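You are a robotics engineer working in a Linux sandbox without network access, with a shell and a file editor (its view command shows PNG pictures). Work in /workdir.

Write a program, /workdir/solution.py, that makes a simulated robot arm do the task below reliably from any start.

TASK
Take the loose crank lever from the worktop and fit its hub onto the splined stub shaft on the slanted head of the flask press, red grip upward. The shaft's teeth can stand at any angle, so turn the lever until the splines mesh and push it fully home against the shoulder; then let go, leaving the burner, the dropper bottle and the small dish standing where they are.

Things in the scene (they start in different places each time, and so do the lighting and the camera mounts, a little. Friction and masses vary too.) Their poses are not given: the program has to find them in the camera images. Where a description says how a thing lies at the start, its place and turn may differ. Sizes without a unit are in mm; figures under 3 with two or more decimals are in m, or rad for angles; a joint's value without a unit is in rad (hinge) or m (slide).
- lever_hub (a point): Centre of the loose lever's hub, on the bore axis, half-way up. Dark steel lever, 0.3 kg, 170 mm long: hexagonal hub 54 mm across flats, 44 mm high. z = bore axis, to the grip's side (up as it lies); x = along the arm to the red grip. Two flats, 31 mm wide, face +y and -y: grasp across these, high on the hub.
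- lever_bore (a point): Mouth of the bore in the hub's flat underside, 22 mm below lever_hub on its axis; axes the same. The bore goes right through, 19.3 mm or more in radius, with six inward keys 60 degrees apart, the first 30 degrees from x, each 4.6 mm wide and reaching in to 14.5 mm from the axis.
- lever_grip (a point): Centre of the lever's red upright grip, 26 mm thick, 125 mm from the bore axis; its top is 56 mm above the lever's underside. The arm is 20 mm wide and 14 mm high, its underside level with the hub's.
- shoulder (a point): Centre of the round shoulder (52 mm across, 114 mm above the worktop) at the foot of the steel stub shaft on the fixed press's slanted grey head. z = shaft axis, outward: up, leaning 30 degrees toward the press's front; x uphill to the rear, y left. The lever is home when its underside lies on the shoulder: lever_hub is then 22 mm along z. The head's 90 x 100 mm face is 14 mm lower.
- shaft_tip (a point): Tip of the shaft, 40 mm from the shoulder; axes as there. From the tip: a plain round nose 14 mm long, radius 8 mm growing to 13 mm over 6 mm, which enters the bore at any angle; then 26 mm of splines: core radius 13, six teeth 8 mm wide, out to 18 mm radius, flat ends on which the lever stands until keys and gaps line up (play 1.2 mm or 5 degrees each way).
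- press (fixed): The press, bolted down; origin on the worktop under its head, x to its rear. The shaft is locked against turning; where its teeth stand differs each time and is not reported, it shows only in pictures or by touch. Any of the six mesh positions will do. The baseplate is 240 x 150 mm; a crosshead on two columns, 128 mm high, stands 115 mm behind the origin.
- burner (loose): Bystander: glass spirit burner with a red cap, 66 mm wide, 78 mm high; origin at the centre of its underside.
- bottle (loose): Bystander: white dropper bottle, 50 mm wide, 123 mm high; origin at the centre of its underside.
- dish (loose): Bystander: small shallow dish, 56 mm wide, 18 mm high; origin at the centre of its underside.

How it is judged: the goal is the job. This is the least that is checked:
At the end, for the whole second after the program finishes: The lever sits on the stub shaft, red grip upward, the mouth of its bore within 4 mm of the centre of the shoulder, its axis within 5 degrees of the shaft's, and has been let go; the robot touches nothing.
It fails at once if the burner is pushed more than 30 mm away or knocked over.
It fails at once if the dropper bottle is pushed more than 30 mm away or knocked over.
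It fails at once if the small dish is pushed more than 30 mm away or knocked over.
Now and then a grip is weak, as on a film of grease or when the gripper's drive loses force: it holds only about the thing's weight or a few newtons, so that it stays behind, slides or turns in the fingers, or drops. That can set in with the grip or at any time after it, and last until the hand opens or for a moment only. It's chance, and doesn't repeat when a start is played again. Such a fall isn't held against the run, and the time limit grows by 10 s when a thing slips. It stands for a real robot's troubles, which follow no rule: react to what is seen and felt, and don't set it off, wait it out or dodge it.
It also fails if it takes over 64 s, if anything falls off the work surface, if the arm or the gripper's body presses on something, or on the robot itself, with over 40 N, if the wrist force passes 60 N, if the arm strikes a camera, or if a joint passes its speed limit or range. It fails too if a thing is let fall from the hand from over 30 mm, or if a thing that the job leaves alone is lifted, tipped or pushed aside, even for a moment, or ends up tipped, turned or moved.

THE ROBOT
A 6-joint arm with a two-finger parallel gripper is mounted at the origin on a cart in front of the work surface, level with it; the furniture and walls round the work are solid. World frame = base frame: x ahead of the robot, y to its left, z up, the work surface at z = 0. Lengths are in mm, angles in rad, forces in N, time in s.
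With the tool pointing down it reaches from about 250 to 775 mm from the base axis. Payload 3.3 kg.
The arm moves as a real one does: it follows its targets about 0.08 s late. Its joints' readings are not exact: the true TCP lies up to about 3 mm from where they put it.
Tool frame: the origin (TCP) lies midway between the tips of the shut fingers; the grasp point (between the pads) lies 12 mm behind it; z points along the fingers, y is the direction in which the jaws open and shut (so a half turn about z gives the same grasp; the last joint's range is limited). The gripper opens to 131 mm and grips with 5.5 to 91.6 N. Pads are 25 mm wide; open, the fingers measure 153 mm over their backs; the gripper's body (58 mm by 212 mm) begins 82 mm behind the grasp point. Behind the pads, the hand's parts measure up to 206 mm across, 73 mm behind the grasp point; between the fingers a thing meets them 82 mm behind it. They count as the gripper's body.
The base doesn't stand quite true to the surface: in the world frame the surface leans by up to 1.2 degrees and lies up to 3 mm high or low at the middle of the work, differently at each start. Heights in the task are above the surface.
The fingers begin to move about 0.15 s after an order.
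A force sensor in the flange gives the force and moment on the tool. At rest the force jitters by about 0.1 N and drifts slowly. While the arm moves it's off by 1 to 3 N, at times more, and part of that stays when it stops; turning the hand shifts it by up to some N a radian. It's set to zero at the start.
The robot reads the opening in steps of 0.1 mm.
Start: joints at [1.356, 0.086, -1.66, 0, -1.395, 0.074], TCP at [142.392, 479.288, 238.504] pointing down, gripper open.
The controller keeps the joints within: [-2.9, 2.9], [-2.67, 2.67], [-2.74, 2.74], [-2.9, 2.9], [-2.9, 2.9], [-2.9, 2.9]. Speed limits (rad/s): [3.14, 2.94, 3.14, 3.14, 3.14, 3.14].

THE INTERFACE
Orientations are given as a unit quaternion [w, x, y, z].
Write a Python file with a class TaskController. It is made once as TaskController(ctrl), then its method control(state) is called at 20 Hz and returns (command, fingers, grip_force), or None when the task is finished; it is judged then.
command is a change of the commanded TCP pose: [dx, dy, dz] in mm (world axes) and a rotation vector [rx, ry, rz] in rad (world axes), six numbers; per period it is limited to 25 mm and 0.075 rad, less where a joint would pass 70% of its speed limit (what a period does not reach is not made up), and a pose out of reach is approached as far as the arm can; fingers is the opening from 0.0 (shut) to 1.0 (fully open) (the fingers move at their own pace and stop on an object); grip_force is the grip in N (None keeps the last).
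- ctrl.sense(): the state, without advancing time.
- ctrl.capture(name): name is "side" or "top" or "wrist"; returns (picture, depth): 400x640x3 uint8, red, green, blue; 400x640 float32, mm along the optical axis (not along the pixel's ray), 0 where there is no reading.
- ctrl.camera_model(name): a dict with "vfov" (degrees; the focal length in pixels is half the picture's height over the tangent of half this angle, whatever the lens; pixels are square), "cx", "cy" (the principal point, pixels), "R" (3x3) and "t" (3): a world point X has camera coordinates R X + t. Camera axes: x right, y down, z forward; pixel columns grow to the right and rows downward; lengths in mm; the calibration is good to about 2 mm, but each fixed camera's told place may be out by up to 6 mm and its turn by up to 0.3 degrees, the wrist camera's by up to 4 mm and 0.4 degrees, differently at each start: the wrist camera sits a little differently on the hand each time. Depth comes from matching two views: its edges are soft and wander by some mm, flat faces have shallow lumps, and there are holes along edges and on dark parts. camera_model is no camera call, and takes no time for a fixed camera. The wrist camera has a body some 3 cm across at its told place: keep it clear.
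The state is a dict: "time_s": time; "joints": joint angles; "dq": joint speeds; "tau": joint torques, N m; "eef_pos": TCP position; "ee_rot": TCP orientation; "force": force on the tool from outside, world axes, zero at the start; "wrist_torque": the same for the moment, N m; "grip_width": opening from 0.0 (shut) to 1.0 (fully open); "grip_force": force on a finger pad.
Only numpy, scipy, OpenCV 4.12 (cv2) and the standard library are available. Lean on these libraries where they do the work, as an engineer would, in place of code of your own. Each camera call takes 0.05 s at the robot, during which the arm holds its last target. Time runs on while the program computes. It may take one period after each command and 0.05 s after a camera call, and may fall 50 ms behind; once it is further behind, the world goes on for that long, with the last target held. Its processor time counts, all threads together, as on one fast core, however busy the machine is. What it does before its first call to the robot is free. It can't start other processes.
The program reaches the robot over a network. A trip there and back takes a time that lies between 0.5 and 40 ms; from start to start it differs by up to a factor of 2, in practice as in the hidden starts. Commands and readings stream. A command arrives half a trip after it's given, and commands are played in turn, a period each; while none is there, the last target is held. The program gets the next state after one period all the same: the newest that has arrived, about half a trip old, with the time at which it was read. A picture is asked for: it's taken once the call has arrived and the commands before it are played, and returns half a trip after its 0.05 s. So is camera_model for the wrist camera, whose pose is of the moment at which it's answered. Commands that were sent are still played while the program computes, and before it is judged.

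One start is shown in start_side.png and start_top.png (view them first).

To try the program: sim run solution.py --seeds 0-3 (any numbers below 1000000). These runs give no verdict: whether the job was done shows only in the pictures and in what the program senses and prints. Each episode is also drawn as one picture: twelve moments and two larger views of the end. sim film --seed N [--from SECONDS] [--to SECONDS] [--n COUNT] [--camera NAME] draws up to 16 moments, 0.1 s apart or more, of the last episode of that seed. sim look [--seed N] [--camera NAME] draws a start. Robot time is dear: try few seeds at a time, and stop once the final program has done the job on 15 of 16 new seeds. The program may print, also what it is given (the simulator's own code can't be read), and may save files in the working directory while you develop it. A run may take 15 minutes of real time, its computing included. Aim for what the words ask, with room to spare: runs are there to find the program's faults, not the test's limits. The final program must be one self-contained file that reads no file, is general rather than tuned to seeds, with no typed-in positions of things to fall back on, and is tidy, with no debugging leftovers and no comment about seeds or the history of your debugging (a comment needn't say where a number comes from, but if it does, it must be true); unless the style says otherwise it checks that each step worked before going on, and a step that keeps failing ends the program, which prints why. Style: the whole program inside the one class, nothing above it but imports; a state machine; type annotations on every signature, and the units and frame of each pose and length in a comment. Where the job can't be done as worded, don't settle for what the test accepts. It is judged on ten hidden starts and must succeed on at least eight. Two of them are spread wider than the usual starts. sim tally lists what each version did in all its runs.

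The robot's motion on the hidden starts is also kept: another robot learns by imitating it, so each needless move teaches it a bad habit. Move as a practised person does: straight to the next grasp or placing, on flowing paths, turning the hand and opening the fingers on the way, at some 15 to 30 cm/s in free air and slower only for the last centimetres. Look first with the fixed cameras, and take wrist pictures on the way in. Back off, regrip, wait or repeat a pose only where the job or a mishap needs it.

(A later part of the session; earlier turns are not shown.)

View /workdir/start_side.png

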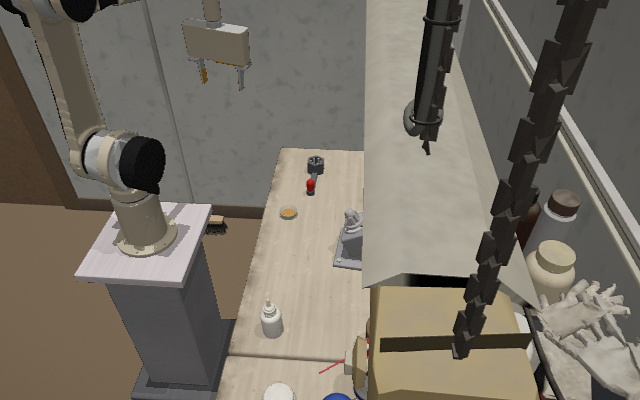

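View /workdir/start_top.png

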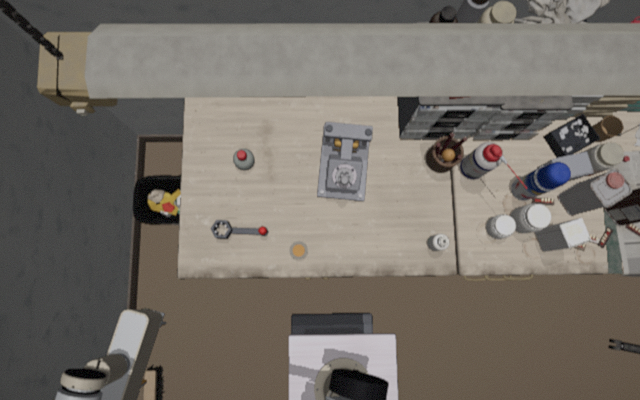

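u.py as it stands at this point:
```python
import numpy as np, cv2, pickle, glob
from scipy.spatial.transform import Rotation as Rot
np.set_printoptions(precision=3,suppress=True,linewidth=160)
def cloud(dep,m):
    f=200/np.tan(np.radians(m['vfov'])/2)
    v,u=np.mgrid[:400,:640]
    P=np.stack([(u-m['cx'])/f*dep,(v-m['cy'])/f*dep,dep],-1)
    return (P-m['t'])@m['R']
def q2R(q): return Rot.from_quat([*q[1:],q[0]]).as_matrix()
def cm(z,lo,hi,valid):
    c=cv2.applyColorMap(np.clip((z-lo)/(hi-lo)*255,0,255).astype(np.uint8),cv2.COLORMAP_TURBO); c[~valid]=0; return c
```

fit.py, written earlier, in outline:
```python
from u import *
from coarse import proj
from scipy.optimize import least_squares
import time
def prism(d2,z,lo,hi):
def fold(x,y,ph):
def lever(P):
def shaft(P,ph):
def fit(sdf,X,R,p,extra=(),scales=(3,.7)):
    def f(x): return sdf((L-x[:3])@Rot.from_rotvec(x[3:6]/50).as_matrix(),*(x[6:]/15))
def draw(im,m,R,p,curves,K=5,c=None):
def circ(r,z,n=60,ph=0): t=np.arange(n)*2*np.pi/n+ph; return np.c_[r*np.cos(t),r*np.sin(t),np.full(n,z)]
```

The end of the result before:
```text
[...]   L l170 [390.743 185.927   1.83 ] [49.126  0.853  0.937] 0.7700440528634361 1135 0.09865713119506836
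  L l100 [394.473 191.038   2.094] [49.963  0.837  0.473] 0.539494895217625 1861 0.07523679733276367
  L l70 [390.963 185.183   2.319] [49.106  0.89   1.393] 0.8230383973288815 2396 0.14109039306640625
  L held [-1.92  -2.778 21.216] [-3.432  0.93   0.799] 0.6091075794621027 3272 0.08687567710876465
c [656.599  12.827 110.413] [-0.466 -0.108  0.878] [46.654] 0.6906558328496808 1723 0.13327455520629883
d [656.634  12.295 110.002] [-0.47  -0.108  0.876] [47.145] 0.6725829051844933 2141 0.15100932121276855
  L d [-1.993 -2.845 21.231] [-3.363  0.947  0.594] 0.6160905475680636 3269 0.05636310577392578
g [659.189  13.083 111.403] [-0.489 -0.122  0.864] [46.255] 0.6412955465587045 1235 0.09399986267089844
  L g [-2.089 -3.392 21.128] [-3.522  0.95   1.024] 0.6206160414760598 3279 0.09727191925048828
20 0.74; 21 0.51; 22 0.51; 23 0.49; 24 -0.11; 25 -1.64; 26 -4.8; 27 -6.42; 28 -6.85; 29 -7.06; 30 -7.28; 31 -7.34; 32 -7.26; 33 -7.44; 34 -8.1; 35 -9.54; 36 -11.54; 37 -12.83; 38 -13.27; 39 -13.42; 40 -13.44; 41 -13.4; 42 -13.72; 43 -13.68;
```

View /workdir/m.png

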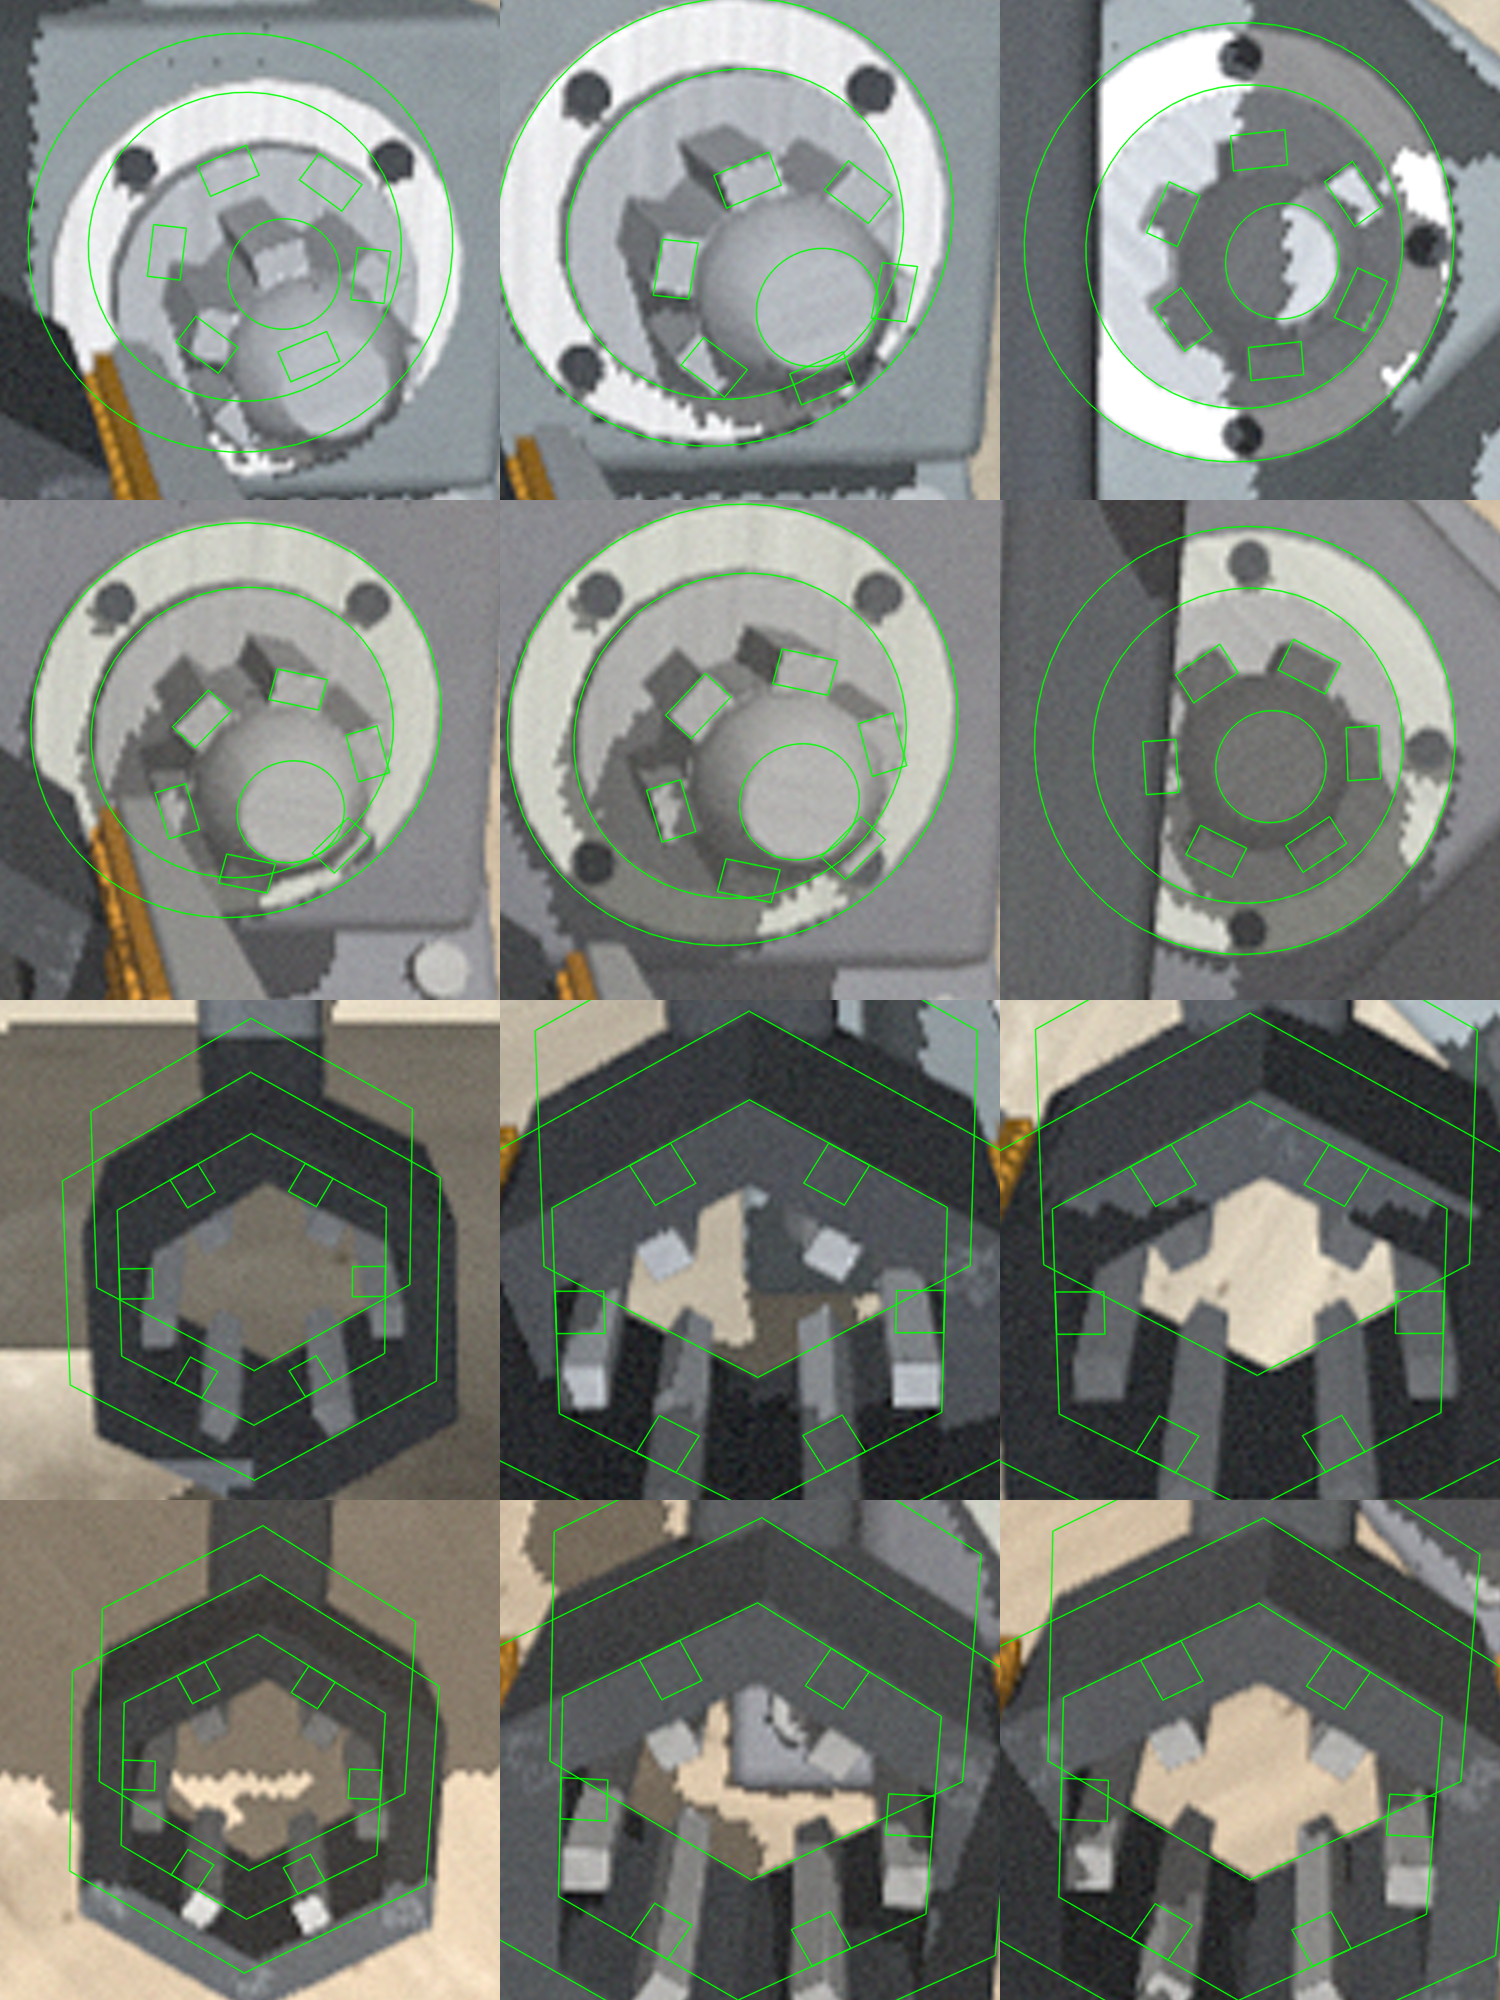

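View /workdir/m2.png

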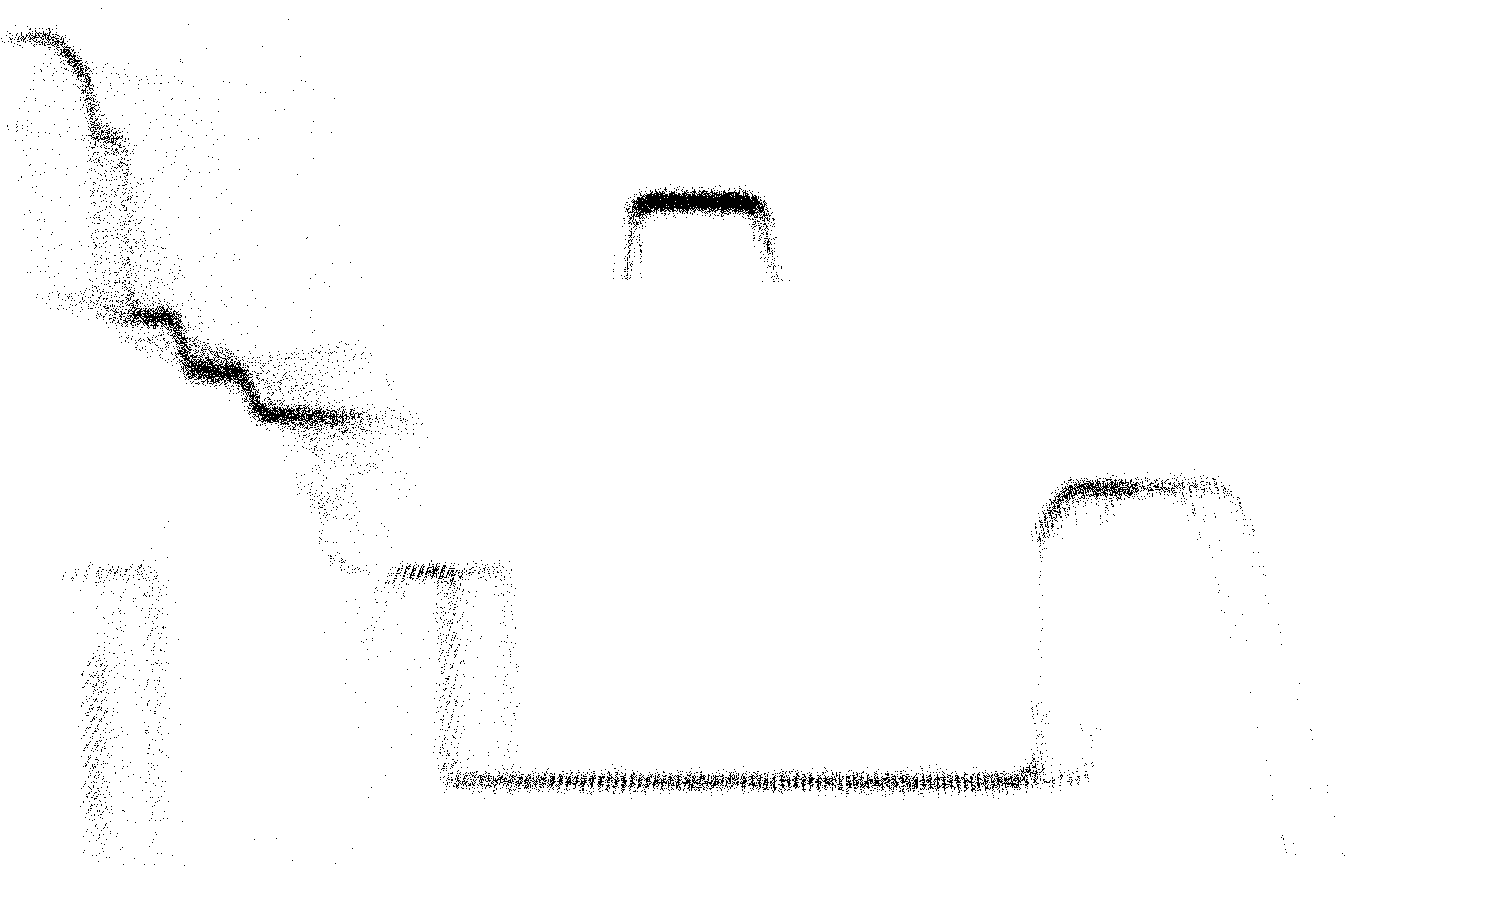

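```bash
cd /workdir; cat > plot.py <<'E'
import numpy as np, cv2
def plot(t,series,fn,W=1500,H=230):
    rows=[]
    for name,Y in series:
        Y=np.array(Y,float).reshape(len(t),-1); o=np.full((H,W,3),255,np.uint8); lo,hi=np.nanmin(Y),np.nanmax(Y)+1e-9
        X=((np.array(t)-t[0])/(t[-1]-t[0])*(W-80)+70)
        for s in range(int(np.ceil(t[0])),int(t[-1])+1):
            x=int((s-t[0])/(t[-1]-t[0])*(W-80)+70); cv2.line(o,(x,0),(x,H),(225,)*3); cv2.putText(o,str(s),(x,H-2),0,.4,(0,0,0))
        for v in np.linspace(lo,hi,5):
            y=int(H-15-(v-lo)/(hi-lo)*(H-30)); cv2.line(o,(70,y),(W,y),(225,)*3); cv2.putText(o,'%.2f'%v,(0,y+4),0,.45,(0,0,0))
        for k in range(Y.shape[1]):
            cv2.polylines(o,[np.c_[X,H-15-(np.nan_to_num(Y[:,k],nan=lo)-lo)/(hi-lo)*(H-30)].astype(np.int32)],False,[(0,0,255),(0,160,0),(255,0,0),(0,0,0),(200,0,200),(0,160,200)][k],1,cv2.LINE_AA)
        cv2.putText(o,name,(80,14),0,.55,(0,0,0)); rows.append(o)
    cv2.imwrite(fn,np.vstack(rows))
E
python3 -c "
from u import *; from plot import plot
log,pics,info=pickle.load(open(sorted(glob.glob('d/p1*'))[1],'rb')); log=log[1:]
t=[l[0]['time_s'] for l in log]; R=[q2R(l[0]['ee_rot']) for l in log]
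plot(t,[('F',[l[0]['force'] for l in log]),('M tool',[r.T@l[0]['wrist_torque'] for r,l in zip(R,log)]),('err',[l[0]['eef_pos']-l[1] for l in log]),('w',[l[0]['grip_width']*131 for l in log]),('gf',[l[0]['grip_force'] for l in log])],'m.png')
print([(round(l[0]['time_s'],2),round(l[0]['grip_width']*131,1),round(l[0]['grip_force'],1)) for l in log if 6.6<l[0]['time_s']<8])
print([(l[0]['eef_pos']-l[1]) for l in log[-3:]])
o=np.full((700,1800,3),255,np.uint8); ims=[]
for k,f in enumerate(sorted(glob.glob('d/p0*'))):
    a=pickle.load(open(f,'rb')); im,d,m=a['wrist']; L=((cloud(d,m)-a['st']['eef_pos'])@q2R(a['st']['ee_rot'])); s=(d>0)&(abs(L[...,2]+25)<40)&(abs(L[...,0])<30)&(abs(L[...,1])<95)
    for (x,y,z),c in zip(L[s],im[s]):
        c=[(0,0,255),(0,160,0),(255,0,0),(0,0,0)][k]
        o[int(520+z*8),int(200+x*8+(y>0)*400)%1800]=c; o[int(520+z*8),int(1300+(y-np.sign(y)*45)*8)]=c
    ims.append(np.hstack([im[215:315,125:215,::-1],im[215:315,405:495,::-1]]))
cv2.imwrite('m2.png',np.vstack([o,cv2.resize(np.hstack(ims[:2]),None,fx=5,fy=5,interpolation=cv2.INTER_CUBIC)]))
"
```

View /workdir/m.png

View /workdir/m2.png

```text
[(6.72, 91.7, 0.0), (6.78, 91.7, 0.0), (6.83, 91.7, 0.0), (6.88, 89.1, 0.0), (6.92, 80.7, 0.0), (6.97, 70.1, 0.0), (7.03, 58.8, 0.0), (7.08, 54.1, 69.3), (7.12, 54.1, 69.3), (7.17, 54.1, 69.3), (7.22, 54.1, 69.3), (7.28, 54.1, 69.3), (7.33, 54.1, 69.3), (7.38, 54.1, 69.3), (7.42, 54.1, 69.3), (7.47, 54.1, 69.3), (7.53, 54.1, 69.3), (7.58, 54.1, 69.3), (7.62, 54.1, 69.3), (7.67, 54.1, 69.3), (7.72, 54.1, 69.3), (7.78, 54.1, 69.3), (7.83, 54.1, 69.3), (7.88, 54.1, 69.3), (7.92, 54.1, 69.3), (7.97, 54.1, 69.3)]
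[array([-0.198,  0.781,  0.342]), array([-0.112,  0.616,  0.388]), array([-0.064,  0.487,  0.4  ])]
```

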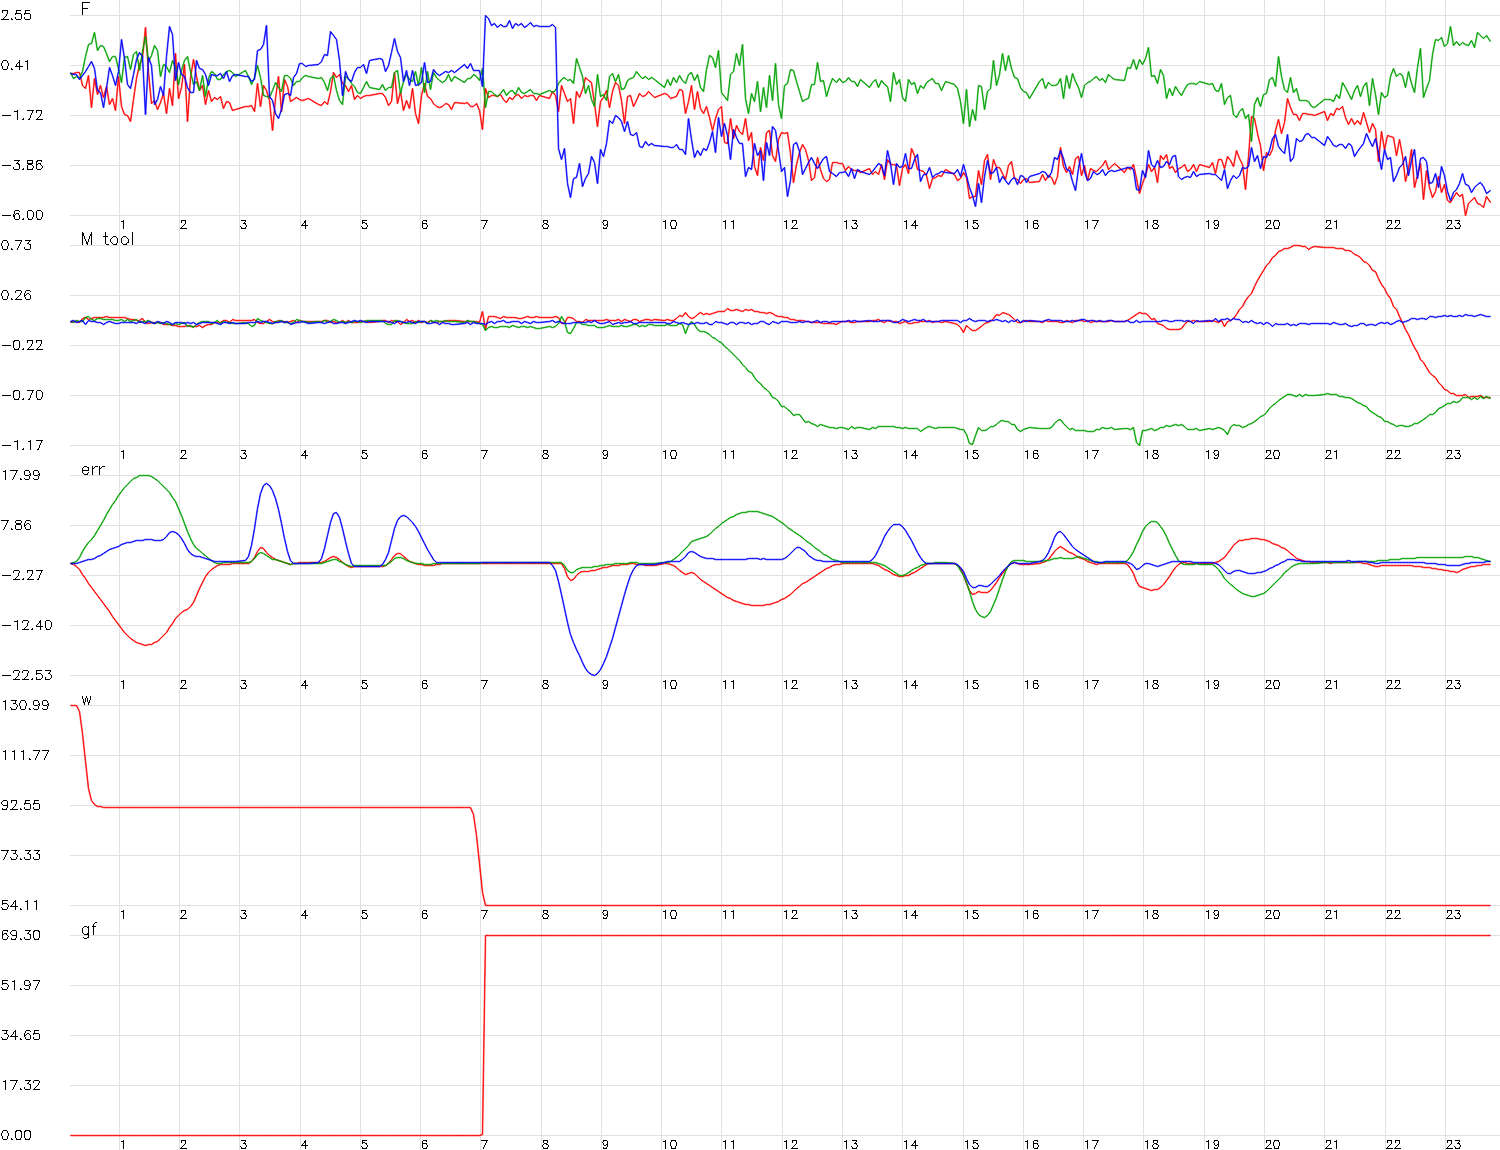

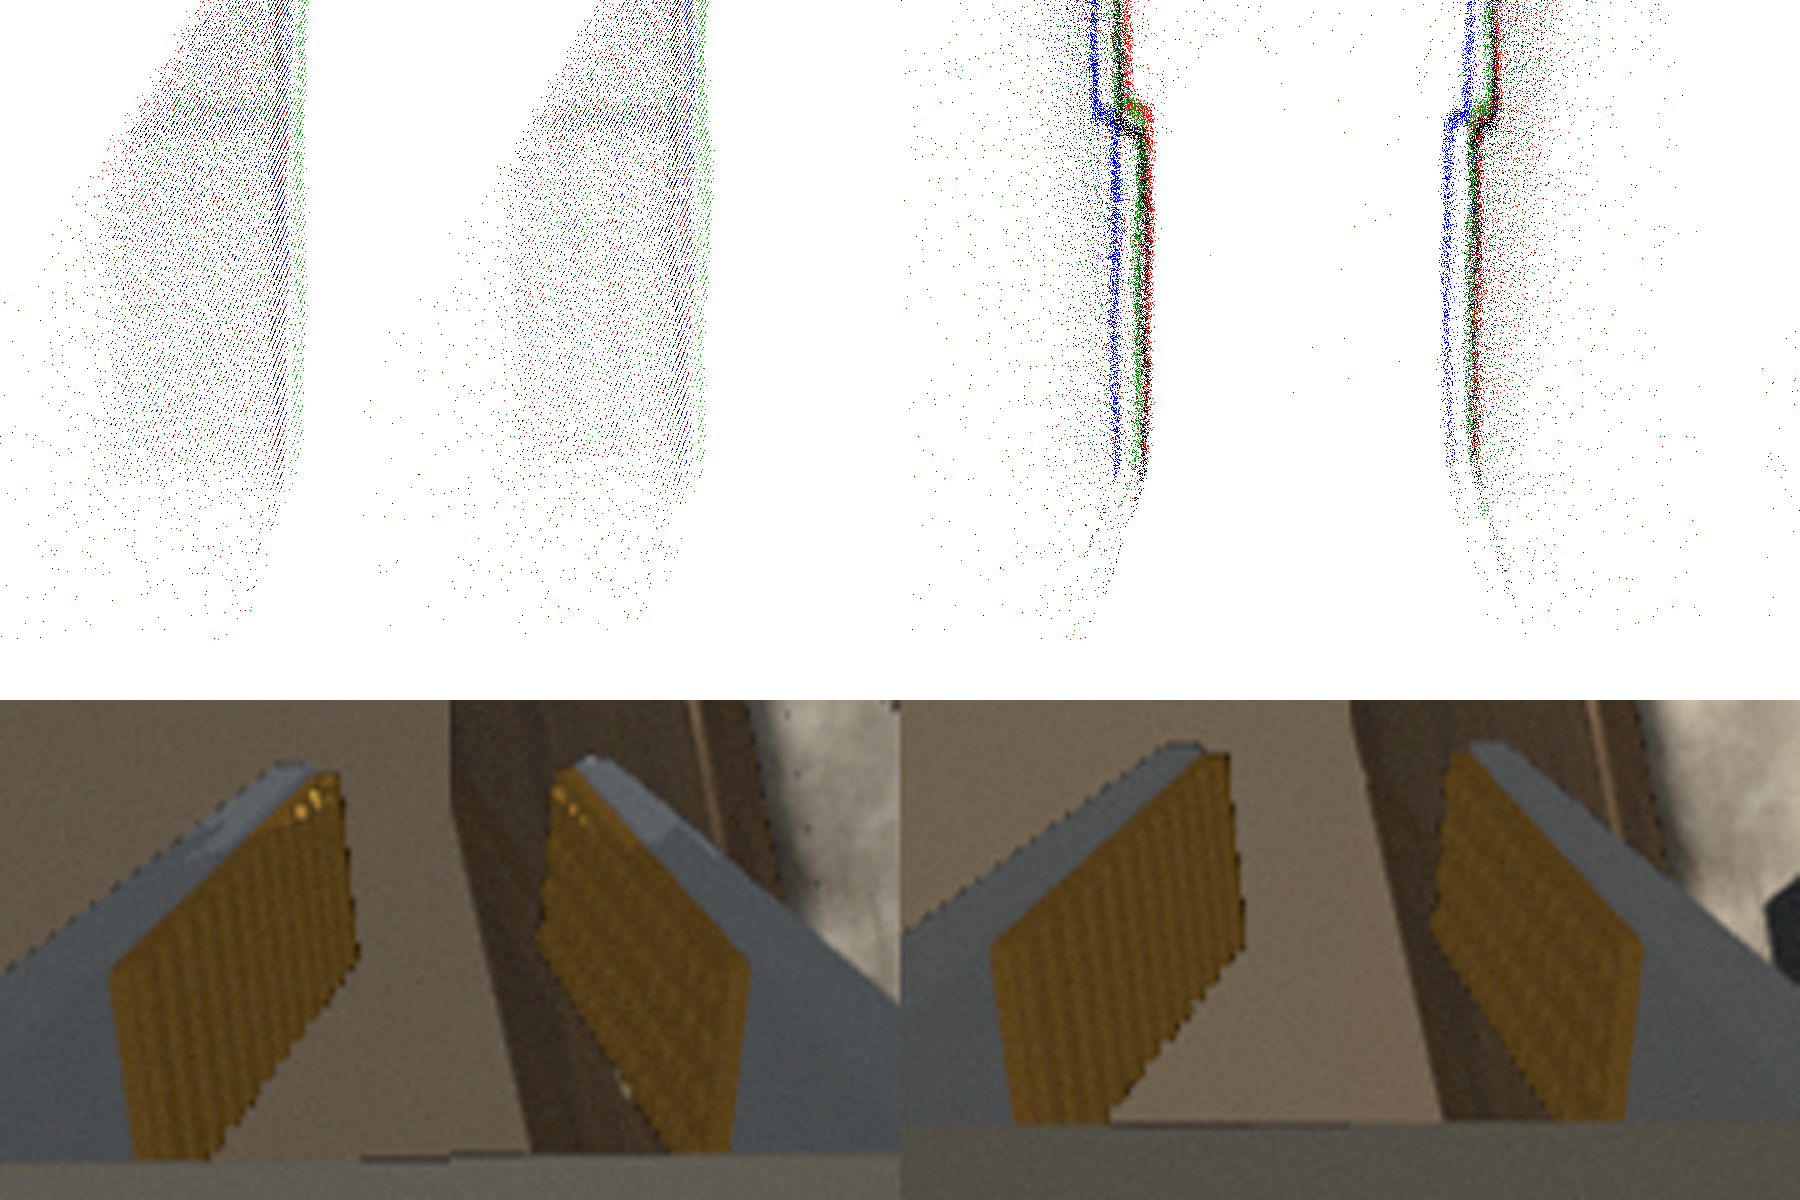

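```bash
cd /workdir; cat > vis.py <<'E'
from u import *
from scipy.spatial import cKDTree
from scipy.optimize import least_squares
from fit import prism,fold,circ,boxes,draw
import time
def pose(R,p): T=np.eye(4);T[:3,:3]=R;T[:3,3]=p;return T
def ap(T,X): return X@T[:3,:3].T+T[:3,3]
inv=np.linalg.inv
def lever(P):
    x,y,z=P.T; u,w=fold(x,y,np.pi/6)
    hub=np.maximum(u-27,np.minimum(19.3-u,np.maximum(14.5-u,w-2.3)))
    return np.minimum.reduce([prism(hub,z,0,44),prism(np.maximum(abs(y)-10,abs(x-75)-50),z,0,14),prism(np.hypot(x-125,y)-8,z,5,51)-5])
def shaft(P):
    x,y,z=P.T; r=np.hypot(x,y); u,w=fold(x,y,0)
    nose=np.maximum(r-13,(r-8-(40-z)*5/6)*.768)
    return np.minimum.reduce([prism(nose,z,-5,40),prism(np.maximum(u-18,w-4),z,-5,26),prism(r-26,z,-20,0),prism(r-35.5,z,-20,-8),z+14])
def build(sdf,lo,hi,loops):
    G=np.stack(np.meshgrid(*[np.arange(a,b,1.2) for a,b in zip(lo,hi)]),-1).reshape(-1,3)
    G=G[abs(sdf(G))<.6]
    N=np.stack([sdf(G+e)-sdf(G-e) for e in .01*np.eye(3)],1); N/=np.linalg.norm(N,axis=1,keepdims=True)+1e-9
    E=[];D=[]
    for C in loops:
        for a,b in zip(C,np.roll(C,-1,0)):
            l=np.linalg.norm(b-a); n=max(1,round(l/2.5)); E+=list(a+(b-a)*((np.arange(n)+.5)/n)[:,None]); D+=[(b-a)/l]*n
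    return dict(sdf=sdf,P=G-N*sdf(G)[:,None],N=N,E=np.array(E),D=np.array(D),loops=loops)
def spline(core,tip,w,z,ph):
    return np.vstack([np.array([[core,-w,z],[tip,-w,z],[tip,w,z],[core,w,z]]+([[19.3,11.14,z]] if core>tip else []))@Rot.from_euler('z',ph+k*np.pi/3).as_matrix().T for k in range(6)])
LEV=build(lever,(-33,-29,-1.3),(141,29,58),[circ(31.18,44,6),circ(31.18,0,6),spline(19.3,14.5,2.3,44,np.pi/6),spline(19.3,14.5,2.3,0,np.pi/6),np.array([[28,10,14],[108,10,14.]]),np.array([[28,-10,14],[108,-10,14.]])])
SH=build(shaft,(-44,-44,-15.3),(44,44,42),[circ(26,0),circ(35.5,-8,80),spline(12.4,18,4,26,0),spline(12.4,18,4,0,0)])
def view(im,d,m):
    f=200/np.tan(np.radians(m['vfov'])/2); v,u=np.nonzero(d[::2,::2]>0); z=d[::2,::2][v,u]
    return dict(im=im.astype(np.float32),d=d,f=f,c=np.array([m['cx'],m['cy']]),X=np.c_[(2*u-m['cx'])/f*z,(2*v-m['cy'])/f*z,z],T=inv(pose(m['R'],m['t'])))
def pix(V,X): return X[...,:2]/X[...,2:]*V['f']+V['c']
def edges(M,V,T,vis,reach):
    E=M['E'][vis]; C=ap(T,E); uv=pix(V,C); t=pix(V,C+M['D'][vis]@T[:3,:3].T)-uv; n=t[:,::-1]*[1,-1]/(np.linalg.norm(t,axis=1,keepdims=True)+1e-9)
    s=np.arange(-reach-1,reach+1.01,.5); g=(uv[:,None]+s[:,None]*n[:,None]).astype(np.float32)
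    pr=cv2.remap(V['im'],g,None,cv2.INTER_LINEAR,borderMode=cv2.BORDER_REPLICATE); G=np.linalg.norm(pr[:,2:]-pr[:,:-2],axis=2); s=s[1:-1]
    k=np.argmax((np.sqrt(G)*np.exp(-.5*(s/reach)**2))[:,1:-1],1)+1; i=np.arange(len(k)); a,b,c=G[i,k-1],G[i,k],G[i,k+1]
    off=s[k]+.25*(c-a)/np.maximum(2*b-a-c,1e-3); w=np.where((b>=a)&(b>=c),np.clip((b-6)/14,0,1),0)
    N=np.c_[n,-(n*C[:,:2]).sum(1)/C[:,2]]@T[:3,:3]
    return E,N,np.where(w>0,off,0)*C[:,2]/V['f'],w
def register(M,V,T,X,gates,use_edges=0,n=900):
    X=X[::len(X)//n+1]; eye=inv(T)[:3,3]; ray=eye-M['P']; fr=(ray*M['N']).sum(1)>.05*np.linalg.norm(ray,axis=1)
    P,N=M['P'][fr],M['N'][fr]; tree=cKDTree(P,balanced_tree=False,compact_nodes=False)
    for it,s in enumerate(gates):
        L=ap(inv(T),X); d,i=tree.query(L,distance_upper_bound=4*s+1); k=np.isfinite(d); L,d,i=L[k],d[k],i[k]
        e=L-P[i]; n_=np.where(d[:,None]>1.5,e/(d[:,None]+1e-9),N[i]); r=(e*n_).sum(1); w=1/(1+(r/s)**2)
        q=np.sum(abs(r)<1.5)/len(X)
        if use_edges and it>=len(gates)-use_edges:
            if it==len(gates)-use_edges:
                ray=inv(T)[:3,3]-M['E']; ray/=np.linalg.norm(ray,axis=1,keepdims=True)
                vis=M['sdf']((M['E'][:,None]+np.arange(1,50,2.5)[:,None]*ray[:,None]).reshape(-1,3)).reshape(len(ray),-1).min(1)>-.05
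                C=ap(T,M['E']); uv=np.rint(pix(V,C)).astype(int); ins=((uv>3)&(uv<[636,396])).all(1); uv=np.clip(uv,0,[639,399]); z=V['d'][uv[:,1],uv[:,0]]
                vis&=ins&((z==0)|(z>C[:,2]-15))
            E,En,er,ew=edges(M,V,T,vis,2.5 if it<len(gates)-2 else 1.5); ew=WE*ew/(1+(er/.5)**2)
            L=np.r_[L,E]; n_=np.r_[n_,En]; r=np.r_[r,er]; w=np.r_[w,ew]
        J=np.c_[n_,np.cross(L,n_)/50]; x=np.linalg.solve(J.T@(J*w[:,None])+.5*np.eye(6),J.T@(w*r))
        if s>1: x*=1.4
        T=T@pose(Rot.from_rotvec(x[3:]/50).as_matrix(),x[:3])
    return T,q
WE=6
def calib(im,m,Tt,w):
    f=im.astype(np.float32); mask=((f[...,0]>1.15*f[...,1])&(f[...,1]>2*f[...,2])&(f[...,0]>30)).astype(np.uint8)
    Tc=pose(m['R'],m['t'])@Tt; V=dict(f=200/np.tan(np.radians(m['vfov'])/2),c=np.array([m['cx'],m['cy']]))
    n,lab=cv2.connectedComponents(mask); obs=[];cs=[];ds=[]
    for s in (1,-1):
        C=np.array([[x,s*(w/2+y),z] for x in (-12.5,12.5) for y in (0,PT) for z in (Z0,-PL)]); u,v=pix(V,ap(Tc,np.array([0,s*w/2,-22]))).astype(int)
        l=lab[v-8:v+9,u-8:u+9]; uv=np.argwhere(lab==np.bincount(l[l>0]).argmax())[:,::-1]
        a=np.radians(np.arange(0,190,10)); d=np.c_[s*np.cos(a),-np.sin(a)]
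        obs.append((uv@d.T).max(0)); cs.append(C); ds.append(d)
    def res(x): return np.concatenate([(pix(V,ap(Tc,C+x))@d.T).max(0)-o for C,d,o in zip(cs,ds,obs)])
    r=least_squares(res,np.zeros(3)); return r.x,r.fun
PT,Z0,PL=3,0,50
if __name__=='__main__':
  for f in sorted(glob.glob('d/p0*')):
    a=pickle.load(open(f,'rb')); im,d,m=a['wrist']; Tt=pose(q2R(a['st']['ee_rot']),a['st']['eef_pos']); x,r=calib(im,m,Tt,131); print(x,r.std(),r[:19].round(1))
    L=ap(inv(Tt),cloud(d,m)); s=(d>0)&(abs(L[...,2]+25)<15)&(abs(L[...,0])<7); print('   depth y',np.median(L[s&(L[...,1]>0)],0)[1],np.median(L[s&(L[...,1]<0)],0)[1], np.percentile(L[(d>0)&(abs(L[...,2]+25)<15)&(abs(L[...,0])<30)][:,0],90))
  out=[];out2=[]
  for k,f in enumerate(sorted(glob.glob('d/p1*'))):
    log,pics,info=pickle.load(open(f,'rb')); pl,lv,pr,top=info
    for tag,im,d,m,st,_ in pics:
        V=view(im,d,m); Tt=pose(q2R(st['ee_rot']),st['eef_pos'])
        if tag[0]=='l' or tag=='d': x,r=calib(im,m,Tt,st['grip_width']*131); print('cal',tag,x,r.std())
        if tag=='l100': dl=x
        if tag[0]!='l' or tag in('l100','l70'): V['T']=Tt@pose(np.eye(3),-dl)@inv(Tt)@V['T']
        if tag in 'cdg':
            T=inv(V['T'])@pose(Rot.from_euler('ZY',[pr[2],-np.pi/6]).as_matrix(),[pr[0],pr[1],pl@[pr[0],pr[1],1]+114]); t=time.time()
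            L=ap(inv(T),V['X']); k_=(np.hypot(L[:,0],L[:,1])<30)&(L[:,2]>10)&(L[:,2]<55); top_=L[k_]; top_=top_[top_[:,2]>np.percentile(top_[:,2],97)-3]
            T=T@pose(np.eye(3),np.median(top_,0)-[0,0,39.5])
            L=ap(inv(T),V['X']); X=V['X'][(np.hypot(L[:,0],L[:,1])<42)&(L[:,2]>-20)&(L[:,2]<46)]
            T,q=register(SH,V,T,X,[2,2,1.5,1.5],n=400)
            L=ap(inv(T),X); L=L[(np.hypot(L[:,0],L[:,1])<22)&(L[:,2]<30)]; ph=np.radians(np.arange(0,60,4)); c=[np.minimum(abs(shaft(L@Rot.from_euler('z',a).as_matrix())),2.5).mean() for a in ph]
            T=T@pose(Rot.from_euler('z',ph[np.argmin(c)]).as_matrix(),[0,0,0])
            for ue in (0,6):
              T,q=register(SH,V,T,X,[.8]*6,ue); W=V['T']@T; R=W[:3,:3]
              R0=Rot.from_euler('ZY',[pr[2],-np.pi/6]).as_matrix(); dd=np.arctan2(R0[:,1]@R[:,0],R0[:,0]@R[:,0])
              print(tag,ue,ap(W,np.array([0,0,26])),R[:,2],np.degrees(dd)%60,q,np.ptp(c),time.time()-t)
            W=inv(pose(m['R'],m['t']))@T; out.append(draw(im,m,W[:3,:3],W[:3,3],SH['loops'],c=[0,0,10]))
        if tag in ('l100','l70','held','d','g'):
            if tag[0]=='l': T=pose(Rot.from_euler('z',lv[2]).as_matrix(),[lv[0],lv[1],pl@[lv[0],lv[1],1]])
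            else: T=Tt@pose(np.diag([1,-1,-1]),[0,0,20])
            T=inv(V['T'])@T; t=time.time()
            L=ap(inv(T),V['X']); k_=(abs(L[:,0]-55)<105)&(abs(L[:,1])<(45 if tag[0]=='l' else 23))&(L[:,2]>12)&(L[:,2]<70); X=V['X'][k_]
            T,q=register(LEV,V,T,X,[8,8,6,4,3,2,2,1.5],n=400)
            for ue in (0,6):
              T,q=register(LEV,V,T,X,[.8]*6,ue); W=V['T']@T
              if tag[0]!='l': W=np.diag([1,-1,-1,1])@inv(Tt)@W
              print('  L',tag,ue,W[:3,3],Rot.from_matrix(W[:3,:3]).as_euler('ZYX',True),q,time.time()-t)
            W=inv(pose(m['R'],m['t']))@T
            if tag in('l100','d','g'): out2.append(draw(im,m,W[:3,:3],W[:3,3],LEV['loops'],c=[0,0,30]))
  cv2.imwrite('m.png',np.vstack([np.hstack(out[:3]),np.hstack(out[3:]),np.hstack(out2[:3]),np.hstack(out2[3:])]))
E
OMP_NUM_THREADS=1 python3 vis.py
```

View /workdir/m.png

```text
[-4.352  1.584 -2.342] 1.0173056401408633 [ 2.1  1.5  0.8  0.  -1.4 -0.6 -0.8 -1.  -1.2 -1.3 -0.8 -0.3  0.3  0.8  1.1  1.4  1.4  0.5  1.1]
   depth y 67.1222677839487 -63.98981020869072 10.52586948409898
[-2.08   0.624 -2.652] 1.1055414033804076 [ 2.7  1.8  0.9 -0.1 -1.1 -0.3 -0.4 -0.6 -0.6 -0.7 -0.2  0.4  0.9  1.4  1.7  1.9  1.4  0.7  1.3]
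   depth y 66.36986970386184 -65.2608780910402 12.692197444084286
[-3.973 -2.249 -1.812] 1.1298844166371436 [ 2.7  2.   1.2  0.4 -1.  -0.5 -0.5 -0.7 -1.  -1.3 -0.7  0.   0.7  1.4  1.7  1.8  1.8  1.3  1.8]
   depth y 63.38231244005758 -68.11490414697066 10.720228931412022
[-4.733  1.191 -0.71 ] 1.0508179813135674 [ 2.5  1.9  1.2  0.5 -0.3  0.   0.  -0.2 -0.6 -0.9 -0.3  0.3  0.9  1.5  1.9  2.1  2.   1.2  1.6]
   depth y 66.79087574685889 -64.350155817461 9.596899246462375
cal l170 [-4.396  1.681 -2.4  ] 0.930216891110435
cal l100 [-4.312  1.695 -2.521] 0.9325367929579136
  L l100 0 [378.305 374.206   4.631] [2.698 0.32  1.143] 0.8039772727272727 0.021337509155273438
  L l100 6 [378.02  373.971   4.75 ] [2.07  0.43  1.267] 0.796875 0.04666280746459961
cal l70 [-4.461  1.702 -2.714] 0.994249220330765
  L l70 0 [378.46  373.73    4.842] [2.88  0.423 1.109] 0.7808823529411765 0.04074716567993164
  L l70 6 [378.177 373.569   4.921] [2.136 0.512 1.097] 0.7779411764705882 0.0731651782989502
cal l20 [-4.454  1.715 -2.557] 0.8735982926939561
  L held 0 [ -4.905   0.68  -16.554] [0.366 0.51  0.891] 0.8680947012401353 0.04744982719421387
  L held 6 [ -5.065   0.708 -16.471] [0.022 0.604 0.912] 0.8658399098083427 0.08253860473632812
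c 0 [586.043 -26.528 136.705] [-0.484  0.103  0.869] 18.63079449732922 0.8429530201342282 0.6087612813779182 0.04463315010070801
c 6 [585.954 -26.453 136.665] [-0.484  0.103  0.869] 19.765038464091596 0.8416107382550335 0.6087612813779182 0.07573699951171875
cal d [-4.164  1.576 -3.467] 0.8170265237551501
d 0 [585.954 -27.212 136.689] [-0.483  0.102  0.87 ] 20.156414555719987 0.8376811594202899 0.6833598591314435 0.02330470085144043
d 6 [585.896 -27.011 136.662] [-0.482  0.102  0.87 ] 19.771274983750203 0.8391304347826087 0.6833598591314435 0.038962602615356445
  L d 0 [ -4.888   0.633 -16.545] [0.207 0.596 0.78 ] 0.8633754305396096 0.037461280822753906
  L d 6 [ -5.085   0.741 -16.468] [0.002 0.674 0.874] 0.8610792192881745 0.07105517387390137
g 0 [585.059 -28.907 136.549] [-0.485  0.109  0.868] 20.99883875880224 0.7527950310559006 0.43493867037528333 0.04002261161804199
g 6 [585.2   -28.277 136.537] [-0.484  0.108  0.868] 19.465151787774982 0.7453416149068323 0.43493867037528333 0.06331086158752441
  L g 0 [ -4.813   0.779 -16.585] [0.132 0.514 1.039] 0.8737083811710677 0.03744792938232422
  L g 6 [ -5.133   0.782 -16.456] [-0.036  0.629  1.02 ] 0.8645235361653272 0.06828117370605469
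cal l170 [-12.771  -3.765  -0.67 ] 10.620492689382173
cal l100 [-13.008  -4.826   2.961] 9.02636119050042
  L l100 0 [402.569 192.819   5.082] [49.028  0.912  1.144] 0.8273273273273273 0.038277387619018555
  L l100 6 [402.637 192.552   5.161] [49.779  0.97   1.093] 0.8078078078078078 0.0673360824584961
cal l70 [-12.162  -1.275  -8.575] 13.481499357327916
  L l70 0 [402.937 192.614   5.185] [49.251  0.888  1.148] 0.8108419838523645 0.03315258026123047
  L l70 6 [402.901 192.375   5.261] [49.826  0.947  1.046] 0.8073817762399077 0.06064629554748535
cal l20 [-9.409 -1.176 -7.919] 9.635165654118001
  L held 0 [  2.646  -1.672 -17.848] [-3.806  1.203  0.512] 0.8899521531100478 0.038513898849487305
  L held 6 [  2.484  -1.515 -17.809] [-3.874  1.248  0.862] 0.8863636363636364 0.07044625282287598
c 0 [654.909   7.39  142.686] [-0.467 -0.11   0.877] 47.96657862509425 0.8202396804260985 0.6171260421741227 0.0396425724029541
c 6 [655.01    7.01  142.668] [-0.47  -0.11   0.876] 48.58861031743328 0.8242343541944075 0.6171260421741227 0.06291437149047852
cal d [-3.69  -2.216 -2.426] 0.8825667926672919
d 0 [654.822   6.686 142.384] [-0.469 -0.11   0.877] 48.00294802892287 0.8219584569732937 0.5539311815336607 0.04167962074279785
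d 6 [654.931   6.515 142.427] [-0.469 -0.111  0.876] 48.68805677393257 0.8204747774480712 0.5539311815336607 0.06809020042419434
  L d 0 [  2.557  -1.5   -17.94 ] [-3.894  1.222  0.722] 0.8923444976076556 0.02356576919555664
  L d 6 [  2.373  -1.768 -17.829] [-3.78   1.308  0.504] 0.888755980861244 0.04368233680725098
g 0 [652.318  -1.624 139.692] [-0.469 -0.11   0.876] 48.379925397225286 0.6858974358974359 0.3646235761277071 0.021011829376220703
g 6 [652.164  -1.579 139.642] [-0.47  -0.112  0.876] 48.72090255369127 0.6875 0.3646235761277071 0.03408956527709961
  L g 0 [  2.441  -1.164 -17.864] [-3.479  1.214  1.033] 0.8706586826347306 0.02237558364868164
  L g 6 [  2.339  -1.507 -17.767] [-3.868  1.308  0.911] 0.8706586826347306 0.04152226448059082
```

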